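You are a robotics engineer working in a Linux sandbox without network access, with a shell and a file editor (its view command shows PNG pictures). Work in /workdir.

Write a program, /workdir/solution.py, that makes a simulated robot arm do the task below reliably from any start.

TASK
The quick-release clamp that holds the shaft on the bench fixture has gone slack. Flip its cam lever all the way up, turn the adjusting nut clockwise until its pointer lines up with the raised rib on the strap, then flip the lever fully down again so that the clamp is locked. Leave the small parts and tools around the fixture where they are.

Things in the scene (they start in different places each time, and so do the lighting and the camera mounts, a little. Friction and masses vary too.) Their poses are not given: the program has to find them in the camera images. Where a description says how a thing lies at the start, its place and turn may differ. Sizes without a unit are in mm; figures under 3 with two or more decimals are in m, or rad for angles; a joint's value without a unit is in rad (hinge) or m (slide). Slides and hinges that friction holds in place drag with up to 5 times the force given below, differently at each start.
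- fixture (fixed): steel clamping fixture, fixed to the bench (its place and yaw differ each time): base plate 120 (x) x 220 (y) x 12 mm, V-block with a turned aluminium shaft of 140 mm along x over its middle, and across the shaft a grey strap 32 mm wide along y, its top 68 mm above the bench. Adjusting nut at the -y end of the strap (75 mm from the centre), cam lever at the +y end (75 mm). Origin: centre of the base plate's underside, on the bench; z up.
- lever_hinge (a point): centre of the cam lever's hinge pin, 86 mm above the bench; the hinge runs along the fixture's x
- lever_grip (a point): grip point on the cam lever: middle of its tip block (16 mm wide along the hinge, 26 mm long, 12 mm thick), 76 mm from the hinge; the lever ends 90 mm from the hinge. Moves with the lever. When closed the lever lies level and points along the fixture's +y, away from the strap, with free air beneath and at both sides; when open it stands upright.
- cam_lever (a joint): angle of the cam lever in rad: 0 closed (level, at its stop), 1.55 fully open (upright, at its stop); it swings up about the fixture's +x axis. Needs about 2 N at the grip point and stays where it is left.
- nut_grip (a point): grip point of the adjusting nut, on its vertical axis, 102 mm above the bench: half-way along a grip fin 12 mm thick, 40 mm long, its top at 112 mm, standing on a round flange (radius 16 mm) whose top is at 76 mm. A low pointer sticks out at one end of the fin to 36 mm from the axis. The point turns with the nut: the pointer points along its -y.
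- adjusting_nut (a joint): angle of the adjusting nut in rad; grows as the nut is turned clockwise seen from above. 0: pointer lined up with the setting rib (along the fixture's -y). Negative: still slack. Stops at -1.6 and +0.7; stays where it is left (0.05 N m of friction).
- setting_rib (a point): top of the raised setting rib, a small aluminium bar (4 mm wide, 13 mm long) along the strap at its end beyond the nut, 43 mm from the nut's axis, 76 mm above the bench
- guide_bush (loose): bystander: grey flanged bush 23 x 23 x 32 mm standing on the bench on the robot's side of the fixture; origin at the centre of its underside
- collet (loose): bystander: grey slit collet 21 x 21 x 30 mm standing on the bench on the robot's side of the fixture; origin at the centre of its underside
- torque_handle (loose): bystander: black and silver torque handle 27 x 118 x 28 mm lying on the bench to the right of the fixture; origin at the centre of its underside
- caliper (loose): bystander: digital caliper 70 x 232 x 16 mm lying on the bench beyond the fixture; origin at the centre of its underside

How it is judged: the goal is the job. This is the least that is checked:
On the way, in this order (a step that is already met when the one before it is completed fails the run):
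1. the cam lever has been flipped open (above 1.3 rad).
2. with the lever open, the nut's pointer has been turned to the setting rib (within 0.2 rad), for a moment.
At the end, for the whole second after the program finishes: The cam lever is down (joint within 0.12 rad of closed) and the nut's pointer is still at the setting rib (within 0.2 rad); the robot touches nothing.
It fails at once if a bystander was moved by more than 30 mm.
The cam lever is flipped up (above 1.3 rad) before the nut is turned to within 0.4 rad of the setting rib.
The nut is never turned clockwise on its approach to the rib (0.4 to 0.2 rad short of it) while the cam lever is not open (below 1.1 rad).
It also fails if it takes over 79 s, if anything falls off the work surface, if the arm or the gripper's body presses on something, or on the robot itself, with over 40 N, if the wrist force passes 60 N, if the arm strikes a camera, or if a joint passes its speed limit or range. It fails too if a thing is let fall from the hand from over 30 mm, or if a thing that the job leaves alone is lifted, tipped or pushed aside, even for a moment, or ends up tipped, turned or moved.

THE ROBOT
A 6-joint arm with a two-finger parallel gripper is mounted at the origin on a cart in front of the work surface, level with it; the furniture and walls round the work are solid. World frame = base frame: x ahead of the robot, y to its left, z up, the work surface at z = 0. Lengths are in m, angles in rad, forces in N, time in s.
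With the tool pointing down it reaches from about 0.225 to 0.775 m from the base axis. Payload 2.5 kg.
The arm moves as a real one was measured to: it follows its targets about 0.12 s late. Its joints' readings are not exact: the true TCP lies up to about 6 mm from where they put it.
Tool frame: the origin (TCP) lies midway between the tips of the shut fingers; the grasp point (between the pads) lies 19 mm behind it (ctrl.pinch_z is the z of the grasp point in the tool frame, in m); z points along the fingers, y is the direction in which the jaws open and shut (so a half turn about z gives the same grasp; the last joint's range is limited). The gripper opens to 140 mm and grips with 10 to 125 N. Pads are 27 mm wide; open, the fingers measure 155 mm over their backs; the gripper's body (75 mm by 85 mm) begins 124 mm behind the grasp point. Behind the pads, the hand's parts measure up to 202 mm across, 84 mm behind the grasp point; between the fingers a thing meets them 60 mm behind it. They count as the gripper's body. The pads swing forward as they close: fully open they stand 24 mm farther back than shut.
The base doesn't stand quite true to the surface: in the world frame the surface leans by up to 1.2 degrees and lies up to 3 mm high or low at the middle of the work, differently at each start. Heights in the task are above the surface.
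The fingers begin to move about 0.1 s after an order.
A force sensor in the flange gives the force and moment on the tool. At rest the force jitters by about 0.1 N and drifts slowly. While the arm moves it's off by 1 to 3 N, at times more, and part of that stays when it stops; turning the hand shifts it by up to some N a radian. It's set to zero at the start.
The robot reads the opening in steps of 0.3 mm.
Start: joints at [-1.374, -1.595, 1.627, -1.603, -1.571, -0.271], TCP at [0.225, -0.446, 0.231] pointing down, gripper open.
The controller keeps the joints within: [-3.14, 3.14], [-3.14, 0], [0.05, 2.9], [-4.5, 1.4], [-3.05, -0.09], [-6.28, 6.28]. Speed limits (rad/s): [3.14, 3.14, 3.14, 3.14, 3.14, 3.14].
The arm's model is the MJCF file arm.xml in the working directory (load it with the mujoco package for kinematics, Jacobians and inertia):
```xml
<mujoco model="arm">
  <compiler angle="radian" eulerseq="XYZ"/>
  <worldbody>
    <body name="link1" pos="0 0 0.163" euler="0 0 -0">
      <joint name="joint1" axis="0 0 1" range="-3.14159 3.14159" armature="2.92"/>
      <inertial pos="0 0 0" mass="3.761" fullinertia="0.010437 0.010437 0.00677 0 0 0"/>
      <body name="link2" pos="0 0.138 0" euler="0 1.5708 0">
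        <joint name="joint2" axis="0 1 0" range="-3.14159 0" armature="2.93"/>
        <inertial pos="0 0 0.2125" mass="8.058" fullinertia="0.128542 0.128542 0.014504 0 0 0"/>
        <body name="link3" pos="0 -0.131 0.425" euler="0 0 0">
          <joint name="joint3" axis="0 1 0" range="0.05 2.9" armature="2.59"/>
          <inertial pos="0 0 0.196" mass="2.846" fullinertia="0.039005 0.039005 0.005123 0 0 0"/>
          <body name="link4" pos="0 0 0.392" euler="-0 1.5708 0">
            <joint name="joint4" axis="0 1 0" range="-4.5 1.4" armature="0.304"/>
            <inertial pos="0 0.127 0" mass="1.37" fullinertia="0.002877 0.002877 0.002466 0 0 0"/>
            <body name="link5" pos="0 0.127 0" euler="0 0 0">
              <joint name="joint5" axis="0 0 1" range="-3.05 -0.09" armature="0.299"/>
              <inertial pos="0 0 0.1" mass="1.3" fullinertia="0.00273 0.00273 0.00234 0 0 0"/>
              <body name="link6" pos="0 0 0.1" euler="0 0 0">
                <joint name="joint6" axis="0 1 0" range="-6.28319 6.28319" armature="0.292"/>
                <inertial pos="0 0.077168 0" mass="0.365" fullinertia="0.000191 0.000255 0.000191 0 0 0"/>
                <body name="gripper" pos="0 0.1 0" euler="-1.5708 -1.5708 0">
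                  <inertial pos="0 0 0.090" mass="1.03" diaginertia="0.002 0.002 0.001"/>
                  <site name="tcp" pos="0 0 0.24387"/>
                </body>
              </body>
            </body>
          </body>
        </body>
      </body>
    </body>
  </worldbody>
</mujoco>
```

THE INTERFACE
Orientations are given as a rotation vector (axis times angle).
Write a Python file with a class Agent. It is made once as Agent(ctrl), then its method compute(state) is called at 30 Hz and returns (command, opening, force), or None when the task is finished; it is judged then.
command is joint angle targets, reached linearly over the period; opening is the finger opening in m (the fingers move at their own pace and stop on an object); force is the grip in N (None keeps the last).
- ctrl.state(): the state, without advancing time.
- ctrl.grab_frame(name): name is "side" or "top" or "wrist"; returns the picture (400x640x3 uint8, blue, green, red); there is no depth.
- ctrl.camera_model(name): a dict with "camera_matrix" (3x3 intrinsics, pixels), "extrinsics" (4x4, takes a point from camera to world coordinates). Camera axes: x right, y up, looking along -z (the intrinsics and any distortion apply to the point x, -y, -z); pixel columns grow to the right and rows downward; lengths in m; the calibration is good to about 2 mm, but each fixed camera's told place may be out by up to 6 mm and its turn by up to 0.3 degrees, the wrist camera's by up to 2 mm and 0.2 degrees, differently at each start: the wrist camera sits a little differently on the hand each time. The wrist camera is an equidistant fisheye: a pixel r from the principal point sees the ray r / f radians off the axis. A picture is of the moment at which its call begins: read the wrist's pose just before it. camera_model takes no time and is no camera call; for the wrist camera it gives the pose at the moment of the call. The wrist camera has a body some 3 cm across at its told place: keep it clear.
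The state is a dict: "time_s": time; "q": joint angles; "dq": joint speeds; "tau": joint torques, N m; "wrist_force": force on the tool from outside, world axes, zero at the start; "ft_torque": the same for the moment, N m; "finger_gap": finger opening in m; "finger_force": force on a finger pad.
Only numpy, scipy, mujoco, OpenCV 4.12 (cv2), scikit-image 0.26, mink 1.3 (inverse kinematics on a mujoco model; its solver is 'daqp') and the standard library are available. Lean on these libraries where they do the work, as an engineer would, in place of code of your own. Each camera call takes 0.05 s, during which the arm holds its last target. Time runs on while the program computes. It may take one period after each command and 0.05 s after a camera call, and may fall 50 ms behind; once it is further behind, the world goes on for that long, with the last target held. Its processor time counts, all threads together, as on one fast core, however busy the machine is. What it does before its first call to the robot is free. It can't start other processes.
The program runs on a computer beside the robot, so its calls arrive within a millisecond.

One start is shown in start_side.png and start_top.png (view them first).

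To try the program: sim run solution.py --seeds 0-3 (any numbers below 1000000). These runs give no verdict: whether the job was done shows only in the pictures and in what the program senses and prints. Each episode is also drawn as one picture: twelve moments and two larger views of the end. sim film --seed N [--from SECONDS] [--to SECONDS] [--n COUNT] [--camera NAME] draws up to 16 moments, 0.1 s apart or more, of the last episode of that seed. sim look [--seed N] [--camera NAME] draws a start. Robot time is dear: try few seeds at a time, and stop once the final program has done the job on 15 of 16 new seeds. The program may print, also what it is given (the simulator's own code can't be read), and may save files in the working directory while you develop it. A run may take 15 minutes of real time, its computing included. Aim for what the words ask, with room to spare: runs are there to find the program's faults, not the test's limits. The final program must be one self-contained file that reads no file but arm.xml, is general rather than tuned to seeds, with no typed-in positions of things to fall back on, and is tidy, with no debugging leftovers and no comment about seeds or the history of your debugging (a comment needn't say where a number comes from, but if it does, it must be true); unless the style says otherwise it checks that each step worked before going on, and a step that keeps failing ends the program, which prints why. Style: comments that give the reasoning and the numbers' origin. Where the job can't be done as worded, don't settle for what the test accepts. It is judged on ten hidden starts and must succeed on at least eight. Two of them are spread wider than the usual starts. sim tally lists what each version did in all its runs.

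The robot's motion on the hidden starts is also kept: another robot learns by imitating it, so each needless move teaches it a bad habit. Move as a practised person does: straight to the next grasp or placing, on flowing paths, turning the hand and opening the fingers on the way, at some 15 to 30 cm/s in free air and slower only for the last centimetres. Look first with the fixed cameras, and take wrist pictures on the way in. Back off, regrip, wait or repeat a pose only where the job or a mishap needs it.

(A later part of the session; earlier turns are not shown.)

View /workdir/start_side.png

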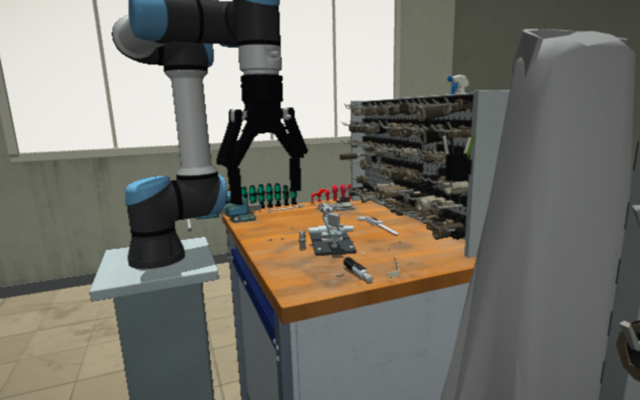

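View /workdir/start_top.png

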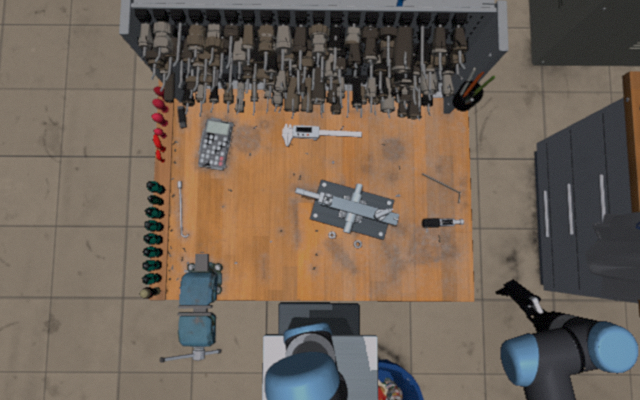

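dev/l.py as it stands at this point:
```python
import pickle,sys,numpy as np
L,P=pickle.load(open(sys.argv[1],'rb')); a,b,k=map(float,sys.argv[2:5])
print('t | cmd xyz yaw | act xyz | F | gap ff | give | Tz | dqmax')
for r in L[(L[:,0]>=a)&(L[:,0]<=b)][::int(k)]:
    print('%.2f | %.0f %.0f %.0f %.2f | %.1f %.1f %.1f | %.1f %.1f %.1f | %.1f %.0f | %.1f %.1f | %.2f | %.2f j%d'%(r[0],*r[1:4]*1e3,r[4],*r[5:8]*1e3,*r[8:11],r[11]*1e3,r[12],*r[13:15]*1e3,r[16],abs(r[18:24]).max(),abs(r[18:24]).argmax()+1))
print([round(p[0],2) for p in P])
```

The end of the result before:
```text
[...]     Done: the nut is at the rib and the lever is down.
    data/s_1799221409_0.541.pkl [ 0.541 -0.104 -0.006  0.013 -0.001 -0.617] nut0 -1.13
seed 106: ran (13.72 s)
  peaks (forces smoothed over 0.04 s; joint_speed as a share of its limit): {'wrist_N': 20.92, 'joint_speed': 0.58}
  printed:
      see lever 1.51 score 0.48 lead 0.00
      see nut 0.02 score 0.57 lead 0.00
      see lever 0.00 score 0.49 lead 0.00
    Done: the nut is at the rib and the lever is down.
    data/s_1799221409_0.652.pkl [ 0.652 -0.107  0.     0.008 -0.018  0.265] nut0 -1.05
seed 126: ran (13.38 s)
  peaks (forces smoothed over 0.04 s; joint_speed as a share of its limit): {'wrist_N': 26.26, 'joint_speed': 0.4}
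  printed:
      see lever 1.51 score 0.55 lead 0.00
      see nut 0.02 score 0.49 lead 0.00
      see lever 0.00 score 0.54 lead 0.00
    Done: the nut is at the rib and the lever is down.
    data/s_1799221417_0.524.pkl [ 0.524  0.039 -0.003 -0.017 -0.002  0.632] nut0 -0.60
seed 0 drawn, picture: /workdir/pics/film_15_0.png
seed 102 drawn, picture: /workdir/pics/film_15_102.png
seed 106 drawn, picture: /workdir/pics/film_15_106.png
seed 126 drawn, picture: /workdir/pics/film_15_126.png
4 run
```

```bash
cd /workdir; python dev/l.py data/s_*0.524.pkl 2.9 12 3;  python dev/l.py data/s_*0.552.pkl 3.6 12.2 3
```

View /workdir/pics/film_15_106.png

```text
t | cmd xyz yaw | act xyz | F | gap ff | give | Tz | dqmax
2.95 | -0 149 123 0.00 | -1.4 143.4 139.8 | -0.0 2.0 -1.0 | 44.0 0 | 0.0 0.0 | -0.01 | 0.28 j4
3.05 | -0 150 110 0.00 | 0.2 147.1 129.3 | 0.5 0.6 1.3 | 44.0 0 | 0.0 0.0 | -0.00 | 0.43 j4
3.15 | -0 151 99 0.00 | 0.3 149.5 115.9 | -0.2 -0.0 0.3 | 44.0 0 | 0.0 0.0 | -0.00 | 0.40 j4
3.25 | -0 151 92 0.00 | 0.1 150.6 104.3 | 0.0 0.5 -0.0 | 44.0 0 | 0.0 0.0 | 0.00 | 0.31 j4
3.35 | -0 151 87 0.00 | -0.0 151.0 95.5 | -0.5 0.0 -0.3 | 44.0 0 | 0.0 0.0 | 0.00 | 0.22 j4
3.45 | 0 151 86 0.00 | -0.1 151.0 89.7 | -0.1 0.4 -0.1 | 44.0 0 | 0.0 0.0 | 0.01 | 0.12 j4
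3.55 | 0 151 86 0.00 | -0.1 151.0 86.9 | 0.3 0.3 0.3 | 44.0 0 | 0.0 0.0 | -0.01 | 0.05 j4
3.65 | 0 151 86 0.00 | -0.0 151.0 86.1 | -0.3 0.2 0.5 | 29.9 0 | 0.0 0.0 | -0.01 | 0.01 j4
3.75 | 0 151 86 0.00 | 0.0 151.0 86.0 | -0.7 0.1 1.4 | 15.4 23 | 0.0 0.0 | -0.07 | 0.00 j4
3.85 | 0 151 90 0.00 | -0.1 151.0 86.2 | 0.6 -0.4 -1.6 | 15.4 23 | 0.0 0.0 | -0.03 | 0.02 j4
3.95 | 0 150 98 0.00 | -0.1 151.0 88.3 | 2.9 -2.8 -6.6 | 15.4 23 | 0.0 -0.1 | -0.00 | 0.12 j4
4.05 | 0 147 111 0.00 | -0.2 150.4 94.6 | 2.2 -2.3 -7.7 | 15.4 23 | 0.1 -0.2 | -0.01 | 0.25 j4
4.15 | 0 141 124 0.00 | -0.2 148.4 105.0 | 1.0 0.3 -7.7 | 15.4 22 | 0.1 -0.2 | -0.03 | 0.35 j4
4.25 | 0 134 136 0.00 | -0.2 143.8 117.6 | 0.0 0.9 -6.6 | 15.4 22 | 0.1 -0.3 | -0.04 | 0.36 j4
4.35 | 0 124 146 0.00 | -0.2 136.9 130.0 | 0.7 0.2 -8.1 | 15.4 22 | 0.1 -0.4 | -0.03 | 0.33 j4
4.45 | 0 112 155 0.00 | -0.3 127.8 141.0 | -1.7 0.2 -6.6 | 15.4 22 | 0.1 -0.5 | -0.02 | 0.28 j4
4.55 | 0 99 161 0.00 | -0.3 117.0 150.1 | -1.9 2.3 -7.0 | 15.4 22 | 0.1 -0.5 | -0.01 | 0.25 j3
4.65 | 0 88 165 0.00 | -0.4 104.9 157.2 | -2.9 2.8 -6.6 | 15.4 22 | 0.0 -0.6 | -0.02 | 0.22 j3
4.75 | 0 80 166 0.00 | -0.5 93.3 161.6 | -2.9 3.4 -6.4 | 15.4 22 | -0.1 -0.6 | -0.00 | 0.18 j1
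4.85 | 0 74 166 0.00 | -0.5 83.9 163.8 | -2.7 3.8 -4.9 | 15.4 22 | -0.2 -0.6 | -0.01 | 0.14 j6
4.95 | 0 71 167 0.00 | -0.6 77.1 164.7 | -2.8 4.2 -3.5 | 15.4 22 | -0.2 -0.6 | -0.02 | 0.09 j1
5.05 | 0 69 167 0.00 | -0.6 73.1 164.9 | -2.2 5.0 -2.6 | 15.4 23 | -0.3 -0.6 | -0.02 | 0.05 j6
5.15 | -1 72 165 0.00 | -0.6 72.2 164.8 | -4.2 14.2 5.4 | 15.4 23 | 0.0 0.0 | -0.07 | 0.02 j4
5.25 | -1 72 165 0.00 | -0.4 72.1 164.7 | -0.0 0.4 -0.0 | 29.4 0 | 0.0 0.0 | 0.01 | 0.01 j4
5.40 | -1 67 165 0.00 | -0.3 72.2 164.4 | -0.3 0.6 -0.2 | 44.0 0 | 0.0 0.0 | -0.00 | 0.02 j1
5.50 | -1 56 167 0.02 | -0.4 69.1 164.9 | -0.1 1.1 0.5 | 44.0 0 | 0.0 0.0 | -0.00 | 0.11 j6
5.60 | -0 40 168 0.06 | -0.4 60.7 165.9 | -0.0 0.6 0.1 | 44.0 0 | 0.0 0.0 | -0.01 | 0.38 j6
5.70 | -0 17 170 0.13 | -0.3 46.6 167.4 | 0.6 1.5 -0.3 | 44.0 0 | 0.0 0.0 | -0.01 | 0.72 j6
5.80 | -0 -10 170 0.21 | -0.1 26.7 169.0 | -0.3 1.7 0.9 | 44.0 0 | 0.0 0.0 | -0.00 | 1.01 j6
5.90 | -0 -34 169 0.30 | 0.1 1.9 170.2 | -0.1 0.6 -0.2 | 44.0 0 | 0.0 0.0 | 0.00 | 1.16 j6
6.00 | -0 -54 165 0.39 | 0.2 -22.9 169.9 | 0.5 -0.4 -0.6 | 44.0 0 | 0.0 0.0 | 0.00 | 1.19 j6
6.10 | -0 -68 153 0.48 | 0.2 -44.9 166.5 | 0.4 1.4 0.7 | 44.0 0 | 0.0 0.0 | 0.00 | 1.12 j6
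6.20 | -0 -73 139 0.54 | 0.2 -61.7 158.0 | 0.6 -0.6 0.6 | 44.0 0 | 0.0 0.0 | 0.02 | 0.95 j6
6.35 | -0 -75 127 0.59 | 0.8 -71.5 141.9 | 0.8 1.1 0.9 | 44.0 0 | 0.0 0.0 | 0.00 | 0.45 j6
6.45 | -0 -75 118 0.60 | 0.8 -73.6 132.2 | -0.4 0.7 0.4 | 44.0 0 | 0.0 0.0 | 0.00 | 0.39 j6
6.55 | -0 -75 111 0.60 | 0.4 -74.5 122.0 | 0.3 0.2 0.6 | 44.0 0 | 0.0 0.0 | -0.00 | 0.23 j4
6.65 | -0 -75 108 0.60 | 0.1 -74.8 114.2 | 0.1 0.2 0.2 | 44.0 0 | 0.0 0.0 | 0.00 | 0.16 j4
6.75 | 0 -75 107 0.60 | 0.0 -74.9 109.4 | 0.3 0.1 0.1 | 44.0 0 | 0.0 0.0 | 0.00 | 0.08 j4
6.85 | 0 -75 107 0.60 | -0.0 -74.9 107.4 | 0.0 -0.2 0.1 | 44.0 0 | 0.0 0.0 | -0.00 | 0.02 j4
6.95 | 0 -75 107 0.60 | -0.0 -75.0 107.1 | -0.1 0.2 0.4 | 21.7 0 | 0.0 0.0 | -0.00 | 0.00 j3
7.05 | 0 -75 107 0.60 | 0.2 -74.9 107.2 | 1.1 2.1 2.5 | 10.9 33 | 0.0 -0.0 | -0.21 | 0.00 j1
7.15 | 0 -75 107 0.56 | 0.2 -74.9 107.1 | 0.8 2.0 2.7 | 10.9 33 | 0.0 0.0 | -0.06 | 0.09 j6
7.25 | 0 -75 107 0.47 | 0.1 -74.9 107.0 | 0.8 1.6 3.0 | 10.9 33 | 0.1 0.0 | 0.26 | 0.46 j6
7.35 | 0 -75 107 0.34 | -0.1 -75.0 106.9 | 1.2 0.8 -0.2 | 10.9 33 | 0.1 0.0 | 0.27 | 0.92 j6
7.45 | 0 -75 107 0.21 | -0.3 -75.2 106.7 | 0.6 -0.9 -2.4 | 10.9 33 | 0.1 0.0 | 0.27 | 1.20 j6
7.55 | 0 -75 107 0.11 | -0.5 -75.3 106.5 | -0.4 -1.5 -5.2 | 10.9 33 | 0.1 0.0 | 0.28 | 1.25 j6
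7.65 | 0 -75 107 0.03 | -0.6 -75.4 106.3 | -0.7 -4.0 -7.3 | 10.9 32 | 0.1 -0.1 | 0.27 | 1.04 j6
7.75 | 0 -75 107 0.00 | -0.7 -75.4 106.2 | -0.4 -5.5 -8.4 | 10.9 32 | 0.1 -0.2 | 0.27 | 0.69 j6
7.85 | 0 -75 107 0.00 | -0.7 -75.5 106.2 | -1.8 -5.7 -10.5 | 10.9 32 | 0.1 -0.4 | 0.26 | 0.31 j6
7.95 | 0 -75 107 0.00 | -0.7 -75.5 106.1 | -2.0 -4.9 -10.8 | 10.9 32 | 0.0 -0.5 | 0.26 | 0.07 j6
8.05 | 0 -75 107 0.00 | -0.2 -75.4 106.6 | -0.3 -0.1 0.4 | 24.9 0 | 0.0 0.0 | 0.01 | 0.02 j6
8.20 | 0 -71 110 0.00 | -0.0 -75.2 107.1 | -0.3 -0.7 -0.5 | 44.0 0 | 0.0 0.0 | -0.01 | 0.02 j2
8.30 | 0 -62 116 0.00 | -0.1 -72.7 108.8 | 0.0 -0.9 -0.4 | 44.0 0 | 0.0 0.0 | 0.01 | 0.09 j2
8.40 | 0 -48 125 0.00 | -0.1 -65.9 113.5 | -0.0 -0.9 0.1 | 44.0 0 | 0.0 0.0 | 0.01 | 0.18 j2
8.50 | 0 -29 136 0.00 | -0.1 -54.1 121.0 | -0.3 -1.3 -1.1 | 44.0 0 | 0.0 0.0 | 0.01 | 0.27 j2
8.60 | 0 -7 145 0.00 | 0.1 -37.0 130.9 | 0.3 -0.8 0.7 | 44.0 0 | 0.0 0.0 | 0.01 | 0.34 j2
8.70 | 0 13 152 0.00 | 0.2 -16.4 141.0 | -1.0 0.1 0.3 | 44.0 0 | 0.0 0.0 | -0.00 | 0.34 j2
8.80 | 0 30 157 0.00 | 0.3 3.8 149.1 | 0.2 -0.1 -0.5 | 44.0 0 | 0.0 0.0 | 0.00 | 0.29 j2
8.90 | 0 45 160 0.00 | 0.2 22.2 154.7 | -0.1 0.1 -0.7 | 44.0 0 | 0.0 0.0 | 0.00 | 0.25 j6
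9.00 | 0 57 161 0.00 | 0.2 38.1 158.3 | 1.4 0.9 -1.3 | 44.0 0 | 0.0 0.0 | 0.00 | 0.22 j1
9.10 | 0 66 162 0.00 | 0.1 51.4 160.4 | -0.3 0.6 0.3 | 44.0 0 | 0.0 0.0 | 0.00 | 0.19 j6
9.20 | 0 73 162 0.00 | 0.1 61.9 161.4 | -0.0 0.0 -0.3 | 44.0 0 | 0.0 0.0 | -0.01 | 0.14 j1
9.30 | 0 76 162 0.00 | 0.1 69.5 161.9 | -0.3 0.3 -0.1 | 44.0 0 | 0.0 0.0 | 0.00 | 0.10 j1
9.40 | 0 77 162 0.00 | 0.0 74.2 162.0 | 0.3 0.5 -0.2 | 44.0 0 | 0.0 0.0 | 0.00 | 0.05 j1
9.50 | 0 77 162 0.00 | 0.0 76.1 162.0 | -0.2 0.4 -0.1 | 44.0 0 | 0.0 0.0 | -0.01 | 0.02 j1
9.60 | 0 77 162 0.00 | 0.0 76.5 162.0 | -0.1 0.0 -0.1 | 21.7 0 | 0.0 0.0 | -0.00 | 0.00 j3
9.70 | 0 78 162 0.00 | -0.1 76.5 162.1 | -1.7 0.4 2.2 | 15.4 22 | -0.0 0.0 | -0.03 | 0.01 j3
9.80 | 0 83 162 0.00 | -0.1 77.0 162.1 | -0.8 -2.8 0.7 | 15.4 22 | -0.0 0.0 | -0.01 | 0.03 j6
9.90 | 0 93 160 0.00 | -0.1 80.1 161.9 | -0.8 -5.4 0.8 | 15.4 22 | -0.0 0.0 | 0.01 | 0.10 j6
10.00 | 0 106 156 0.00 | -0.1 87.8 160.9 | -1.6 -4.6 4.2 | 15.4 22 | -0.0 0.0 | 0.01 | 0.17 j6
10.10 | 0 118 149 0.00 | 0.0 99.3 158.1 | -3.3 -3.5 7.5 | 15.4 22 | -0.1 0.0 | 0.01 | 0.22 j6
10.20 | 0 130 140 0.00 | 0.1 112.1 152.6 | -1.9 -2.5 7.5 | 15.4 22 | -0.2 0.1 | -0.01 | 0.24 j3
10.30 | 0 139 130 0.00 | 0.1 124.1 144.8 | -2.7 -1.2 6.6 | 15.4 22 | -0.2 0.1 | -0.01 | 0.26 j3
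10.40 | 0 147 117 0.00 | 0.2 134.6 135.0 | -1.2 -0.7 7.3 | 15.4 22 | -0.2 0.2 | -0.03 | 0.29 j4
10.50 | 0 152 105 0.00 | 0.2 143.2 123.4 | -0.8 0.1 7.0 | 15.4 22 | -0.2 0.2 | -0.04 | 0.34 j4
10.60 | 0 154 94 0.00 | 0.2 149.4 111.0 | 0.6 -0.1 5.7 | 15.4 22 | -0.2 0.2 | -0.02 | 0.34 j4
10.70 | 0 155 87 0.00 | 0.2 153.0 99.9 | 1.2 -0.2 5.2 | 15.4 22 | -0.2 0.2 | -0.02 | 0.29 j4
10.80 | 0 155 82 0.00 | 0.3 154.6 91.2 | 1.5 -1.0 5.0 | 15.4 22 | -0.2 0.2 | -0.00 | 0.21 j4
10.90 | 0 155 80 0.00 | 0.3 155.1 85.4 | 2.2 -0.7 4.8 | 15.4 22 | -0.2 0.2 | 0.00 | 0.13 j4
11.00 | 0 155 78 0.00 | 0.4 155.2 82.1 | 1.7 -0.4 5.5 | 15.4 22 | -0.1 0.2 | 0.01 | 0.08 j4
11.10 | 0 155 81 -0.00 | 0.6 155.1 80.2 | -5.8 5.4 29.0 | 15.4 25 | 0.0 0.0 | -0.19 | 0.04 j4
11.20 | 0 155 81 -0.00 | 0.6 155.1 80.5 | -0.7 0.3 -0.2 | 21.2 0 | 0.0 0.0 | 0.00 | 0.02 j4
11.35 | 0 155 83 -0.00 | -0.0 155.2 80.7 | -0.2 -0.3 0.2 | 44.0 0 | 0.0 0.0 | 0.00 | 0.02 j4
11.45 | 0 155 92 -0.00 | -0.0 155.2 82.4 | 0.2 -0.2 -0.5 | 44.0 0 | 0.0 0.0 | 0.01 | 0.11 j4
11.55 | 0 155 105 -0.00 | 0.1 155.3 88.4 | -0.1 -0.0 -0.1 | 44.0 0 | 0.0 0.0 | 0.00 | 0.26 j4
11.65 | 0 155 118 -0.00 | 0.3 155.2 99.6 | 0.3 0.2 0.5 | 44.0 0 | 0.0 0.0 | -0.01 | 0.36 j4
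11.75 | 0 155 128 -0.00 | 0.5 155.1 112.5 | 0.6 -0.2 0.4 | 44.0 0 | 0.0 0.0 | 0.00 | 0.34 j4
11.85 | 0 155 135 -0.00 | 0.6 155.1 123.4 | 0.7 -0.2 0.3 | 44.0 0 | 0.0 0.0 | -0.01 | 0.27 j4
11.95 | 0 155 139 0.00 | 0.6 155.1 131.6 | 0.3 -0.4 0.3 | 44.0 0 | 0.0 0.0 | 0.01 | 0.19 j4
[2.32, 2.87, 5.25, 6.23, 8.05, 11.23]
t | cmd xyz yaw | act xyz | F | gap ff | give | Tz | dqmax
3.62 | -0 151 87 0.00 | -0.1 150.9 95.4 | 0.4 -0.7 -1.0 | 44.0 0 | 0.0 0.0 | -0.00 | 0.19 j4
3.72 | 0 151 86 0.00 | -0.1 151.0 89.6 | 0.6 -0.4 -0.6 | 44.0 0 | 0.0 0.0 | 0.00 | 0.11 j4
3.82 | 0 151 86 0.00 | -0.1 151.0 86.8 | 1.2 -0.6 -0.1 | 44.0 0 | 0.0 0.0 | -0.00 | 0.04 j4
3.92 | 0 151 86 0.00 | -0.1 151.0 86.1 | 0.7 -0.4 -0.2 | 29.9 0 | 0.0 0.0 | -0.00 | 0.01 j4
4.02 | 0 151 86 0.00 | 0.5 151.0 86.3 | 5.3 0.4 -0.4 | 15.1 25 | 0.2 0.0 | -0.02 | 0.00 j3
4.12 | 0 151 90 0.00 | 0.5 151.0 86.4 | 6.1 -0.2 -2.9 | 15.1 24 | 0.3 0.0 | -0.03 | 0.02 j4
4.22 | 0 150 98 0.00 | 0.5 150.9 88.4 | 7.8 -1.0 -6.7 | 15.1 24 | 0.5 -0.0 | -0.00 | 0.11 j4
4.32 | 0 147 111 0.00 | 0.5 150.4 94.7 | 6.2 0.2 -7.5 | 15.1 24 | 0.6 -0.0 | -0.01 | 0.22 j4
4.42 | 0 141 124 0.00 | 0.6 148.5 105.0 | 4.1 1.9 -6.8 | 15.1 24 | 0.7 -0.0 | -0.05 | 0.32 j4
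4.52 | 0 134 136 0.00 | 0.6 144.1 117.7 | 2.5 1.8 -6.7 | 15.1 24 | 0.8 -0.0 | -0.06 | 0.33 j4
4.62 | 0 124 146 0.00 | 0.6 137.3 130.1 | 1.0 1.7 -6.1 | 15.1 24 | 0.8 -0.0 | -0.07 | 0.31 j4
4.72 | 0 112 155 0.00 | 0.6 128.3 141.2 | 0.3 2.2 -5.5 | 15.1 24 | 0.8 -0.1 | -0.06 | 0.26 j4
4.82 | 0 99 161 0.00 | 0.5 117.5 150.5 | -0.2 3.2 -5.2 | 15.1 24 | 0.8 -0.1 | -0.05 | 0.21 j6
4.92 | 0 88 165 0.00 | 0.5 105.4 157.7 | -0.8 4.1 -3.1 | 15.1 24 | 0.8 -0.1 | -0.04 | 0.23 j1
5.02 | 0 80 166 0.00 | 0.5 93.8 162.3 | -1.7 3.7 -2.8 | 15.1 24 | 0.7 -0.1 | -0.02 | 0.20 j1
5.12 | 0 74 166 0.00 | 0.4 84.3 164.6 | -2.5 4.3 -2.5 | 15.1 24 | 0.7 -0.1 | -0.02 | 0.15 j1
5.22 | 0 71 167 0.00 | 0.3 77.5 165.5 | -1.4 3.6 -1.5 | 15.1 24 | 0.6 -0.1 | -0.01 | 0.10 j6
5.32 | 0 69 167 0.00 | 0.3 73.5 165.9 | -0.8 4.4 -2.5 | 15.1 25 | 0.6 -0.1 | -0.02 | 0.06 j1
5.42 | 0 67 166 0.00 | 0.3 71.0 165.9 | -1.0 6.5 -1.4 | 15.1 25 | 0.5 -0.1 | -0.02 | 0.04 j1
5.52 | 0 71 166 0.00 | 0.3 70.6 165.9 | -1.6 12.0 2.2 | 15.1 25 | 0.0 0.0 | -0.03 | 0.02 j1
5.62 | 0 70 166 0.00 | 0.5 70.6 165.8 | 0.5 -0.1 0.2 | 29.1 0 | 0.0 0.0 | 0.01 | 0.01 j6
5.77 | 0 66 166 0.00 | 0.7 70.9 165.6 | 0.8 0.2 -0.3 | 44.0 0 | 0.0 0.0 | -0.00 | 0.03 j1
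5.87 | 0 56 167 0.02 | 0.6 68.0 166.0 | 1.0 0.1 0.1 | 44.0 0 | 0.0 0.0 | 0.01 | 0.13 j6
5.97 | 0 41 169 0.10 | 0.4 60.3 166.8 | 1.4 0.3 1.0 | 44.0 0 | 0.0 0.0 | -0.01 | 0.52 j6
6.07 | 0 21 170 0.22 | 0.4 47.5 168.0 | 0.7 1.5 0.4 | 44.0 0 | 0.0 0.0 | 0.00 | 1.07 j6
6.17 | 0 -4 171 0.37 | 0.4 29.4 169.3 | -0.7 0.7 0.8 | 44.0 0 | 0.0 0.0 | 0.00 | 1.54 j6
6.27 | 0 -28 170 0.53 | 0.4 6.5 170.4 | -2.2 0.3 0.1 | 44.0 0 | 0.0 0.0 | 0.00 | 1.87 j6
6.37 | 0 -48 167 0.70 | 0.4 -17.4 170.4 | -2.0 0.1 -0.1 | 44.0 0 | 0.0 0.0 | 0.02 | 1.99 j6
6.47 | 0 -64 158 0.86 | 0.3 -39.2 168.1 | -3.3 0.0 0.5 | 44.0 0 | 0.0 0.0 | 0.02 | 1.96 j6
6.57 | 0 -72 145 0.99 | 0.3 -57.1 161.6 | -4.3 -1.0 0.4 | 44.0 0 | 0.0 0.0 | 0.03 | 1.77 j6
6.72 | 0 -74 132 1.09 | 1.3 -70.1 145.1 | -3.7 -0.8 -0.6 | 44.0 0 | 0.0 0.0 | 0.04 | 0.84 j6
6.82 | 0 -75 122 1.14 | 1.7 -72.6 136.5 | -3.9 -0.3 0.1 | 44.0 0 | 0.0 0.0 | 0.04 | 0.83 j6
6.92 | 0 -75 114 1.15 | 0.9 -74.1 126.3 | -5.4 0.3 0.4 | 44.0 0 | 0.0 0.0 | 0.05 | 0.47 j6
7.02 | 0 -75 109 1.15 | 0.4 -74.7 117.8 | -4.8 -0.1 -0.1 | 44.0 0 | 0.0 0.0 | 0.03 | 0.18 j4
7.12 | 0 -75 107 1.15 | 0.1 -74.9 111.7 | -4.7 0.5 0.2 | 44.0 0 | 0.0 0.0 | 0.03 | 0.12 j4
7.22 | 0 -75 107 1.15 | 0.0 -74.9 108.3 | -4.6 0.5 -0.4 | 44.0 0 | 0.0 0.0 | 0.03 | 0.05 j4
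7.32 | 0 -75 107 1.15 | -0.0 -75.0 107.2 | -4.4 -0.2 -0.2 | 38.2 0 | 0.0 0.0 | 0.04 | 0.01 j4
7.42 | 0 -75 107 1.15 | -0.0 -75.0 107.0 | -4.7 -0.0 -0.2 | 13.2 0 | 0.0 0.0 | 0.03 | 0.00 j4
7.52 | 0 -75 107 1.14 | 0.1 -74.8 107.2 | -4.6 1.9 2.5 | 10.9 33 | 0.0 0.0 | 0.25 | 0.00 j4
7.62 | 0 -75 107 1.08 | 0.0 -74.8 107.2 | -4.5 2.3 2.6 | 10.9 33 | 0.0 0.0 | 0.30 | 0.20 j6
7.72 | 0 -75 107 0.98 | -0.1 -74.8 107.1 | -4.4 3.3 2.7 | 10.9 33 | 0.1 0.1 | 0.31 | 0.60 j6
7.82 | 0 -75 107 0.85 | -0.2 -74.7 107.1 | -4.1 4.0 3.0 | 10.9 33 | 0.2 0.1 | 0.31 | 1.04 j6
7.92 | 0 -75 107 0.72 | -0.3 -74.6 107.1 | -3.8 6.0 3.7 | 10.9 33 | 0.3 0.2 | 0.30 | 1.22 j6
8.02 | 0 -75 107 0.60 | -0.3 -74.5 107.1 | -3.9 4.3 3.0 | 10.9 33 | 0.3 0.3 | 0.30 | 1.27 j6
8.12 | 0 -75 107 0.47 | -0.3 -74.4 107.1 | -3.4 4.8 3.0 | 10.9 33 | 0.4 0.5 | 0.29 | 1.28 j6
8.22 | 0 -75 107 0.34 | -0.3 -74.3 107.0 | -2.9 4.6 2.5 | 10.9 33 | 0.4 0.6 | 0.29 | 1.28 j6
8.32 | 0 -75 107 0.21 | -0.3 -74.2 107.0 | -1.7 3.0 1.8 | 10.9 33 | 0.4 0.7 | 0.28 | 1.28 j6
8.42 | 0 -75 107 0.10 | -0.2 -74.2 107.0 | -1.3 2.3 1.4 | 10.9 33 | 0.4 0.7 | 0.26 | 1.26 j6
8.52 | 0 -75 107 0.03 | -0.1 -74.3 107.0 | -0.8 1.8 0.4 | 10.9 33 | 0.4 0.7 | 0.25 | 1.03 j6
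8.62 | 0 -75 107 0.00 | 0.0 -74.3 107.0 | -0.6 -0.5 -0.1 | 10.9 33 | 0.4 0.7 | 0.25 | 0.68 j6
8.72 | 0 -75 107 0.00 | 0.1 -74.3 107.0 | -0.5 -0.3 0.8 | 10.9 33 | 0.4 0.7 | 0.24 | 0.31 j6
8.82 | 0 -75 107 0.00 | 0.2 -74.3 106.9 | -1.2 -0.1 0.2 | 10.9 33 | 0.4 0.7 | 0.24 | 0.08 j6
8.92 | 0 -74 107 0.00 | 0.3 -74.3 106.9 | 0.6 -0.4 0.1 | 24.9 0 | 0.0 0.0 | -0.01 | 0.02 j6
9.07 | 0 -70 110 0.00 | 0.4 -74.0 107.1 | 0.2 -1.0 -0.3 | 44.0 0 | 0.0 0.0 | -0.00 | 0.02 j6
9.17 | 0 -61 116 0.00 | 0.3 -71.5 108.9 | 0.9 -1.2 -0.6 | 44.0 0 | 0.0 0.0 | -0.00 | 0.07 j4
9.27 | 0 -47 125 0.00 | 0.3 -64.8 113.5 | 1.3 -1.3 -0.3 | 44.0 0 | 0.0 0.0 | 0.00 | 0.15 j1
9.37 | 0 -28 136 0.00 | 0.3 -53.2 121.1 | 0.8 -1.3 -0.7 | 44.0 0 | 0.0 0.0 | 0.00 | 0.23 j6
9.47 | 0 -6 145 0.00 | 0.3 -36.3 130.9 | 0.9 -1.9 -0.2 | 44.0 0 | 0.0 0.0 | -0.01 | 0.32 j1
9.57 | 0 13 152 0.00 | 0.4 -15.8 141.1 | 1.1 -0.9 0.4 | 44.0 0 | 0.0 0.0 | 0.00 | 0.35 j1
9.67 | 0 30 157 0.00 | 0.4 4.3 149.1 | 0.7 -1.1 1.1 | 44.0 0 | 0.0 0.0 | -0.00 | 0.33 j1
9.77 | 0 45 160 0.00 | 0.3 22.6 154.7 | 0.4 0.3 0.4 | 44.0 0 | 0.0 0.0 | -0.00 | 0.30 j1
9.87 | 0 57 161 0.00 | 0.2 38.4 158.3 | 0.3 -0.3 -0.3 | 44.0 0 | 0.0 0.0 | -0.01 | 0.26 j1
9.97 | 0 66 162 0.00 | 0.1 51.6 160.4 | -0.4 0.2 -0.7 | 44.0 0 | 0.0 0.0 | -0.00 | 0.21 j6
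10.07 | 0 73 162 0.00 | 0.1 62.0 161.4 | 1.1 0.0 -0.4 | 44.0 0 | 0.0 0.0 | -0.01 | 0.16 j1
10.17 | 0 76 162 0.00 | 0.0 69.6 161.8 | 0.7 0.4 -0.2 | 44.0 0 | 0.0 0.0 | -0.00 | 0.11 j6
10.27 | 0 77 162 0.00 | 0.0 74.2 162.0 | 0.4 -0.3 -0.4 | 44.0 0 | 0.0 0.0 | -0.00 | 0.06 j6
10.37 | 0 77 162 0.00 | 0.0 76.1 162.0 | 0.5 -0.6 0.1 | 44.0 0 | 0.0 0.0 | -0.01 | 0.02 j1
10.47 | 0 77 162 0.00 | 0.0 76.5 162.0 | 1.1 -0.3 0.2 | 21.7 0 | 0.0 0.0 | 0.00 | 0.00 j2
10.57 | 0 78 162 0.00 | 0.6 76.6 162.2 | 6.6 -0.7 -1.2 | 15.1 24 | 0.2 0.0 | -0.02 | 0.01 j3
10.67 | 0 83 162 0.00 | 0.7 77.0 162.2 | 5.9 -3.8 0.1 | 15.1 24 | 0.4 0.0 | -0.00 | 0.03 j6
10.77 | 0 93 160 0.00 | 0.8 80.0 162.0 | 3.9 -6.6 0.9 | 15.1 24 | 0.5 0.0 | 0.03 | 0.11 j6
10.87 | 0 106 156 0.00 | 0.9 87.7 161.1 | 1.5 -6.7 4.4 | 15.1 25 | 0.5 0.0 | 0.02 | 0.18 j1
10.97 | 0 118 149 0.00 | 1.1 99.3 158.2 | 1.1 -4.8 7.4 | 15.1 25 | 0.5 0.0 | 0.01 | 0.23 j1
11.07 | 0 130 140 0.00 | 1.1 112.1 152.7 | 0.7 -3.5 7.4 | 15.1 25 | 0.5 0.1 | -0.02 | 0.23 j1
11.17 | 0 139 130 0.00 | 1.1 124.3 145.0 | -0.3 -1.5 7.6 | 15.1 25 | 0.5 0.1 | -0.04 | 0.22 j4
11.27 | 0 147 117 0.00 | 1.2 134.8 135.1 | 0.6 -0.9 8.1 | 15.1 26 | 0.5 0.2 | -0.05 | 0.27 j4
11.37 | 0 152 105 0.00 | 1.2 143.5 123.6 | 0.9 -0.2 7.5 | 15.1 26 | 0.5 0.3 | -0.05 | 0.32 j4
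11.47 | 0 154 94 0.00 | 1.2 149.9 111.2 | 1.9 1.1 5.4 | 15.1 26 | 0.5 0.3 | -0.04 | 0.30 j4
11.57 | 0 155 87 0.00 | 1.2 153.5 100.0 | 2.8 1.7 5.6 | 15.1 26 | 0.6 0.4 | -0.04 | 0.25 j4
11.67 | 0 155 82 0.00 | 1.2 155.2 91.3 | 3.1 0.9 5.7 | 15.1 26 | 0.6 0.4 | -0.02 | 0.19 j4
11.77 | 0 155 80 0.00 | 1.2 155.8 85.4 | 3.1 1.1 5.2 | 15.1 26 | 0.7 0.4 | -0.01 | 0.11 j4
11.87 | 0 155 78 0.00 | 1.3 155.9 82.1 | 2.6 1.4 5.2 | 15.1 26 | 0.7 0.4 | -0.01 | 0.07 j4
11.97 | 1 156 80 0.00 | 1.3 156.0 79.8 | 0.4 1.9 14.8 | 15.1 27 | 0.0 0.0 | -0.06 | 0.06 j4
12.07 | 1 156 80 0.00 | 1.5 156.0 79.8 | -3.5 0.7 13.2 | 15.1 27 | 0.0 0.0 | -0.09 | 0.04 j4
[2.58, 3.13, 5.62, 6.63, 8.92, 12.13]
```

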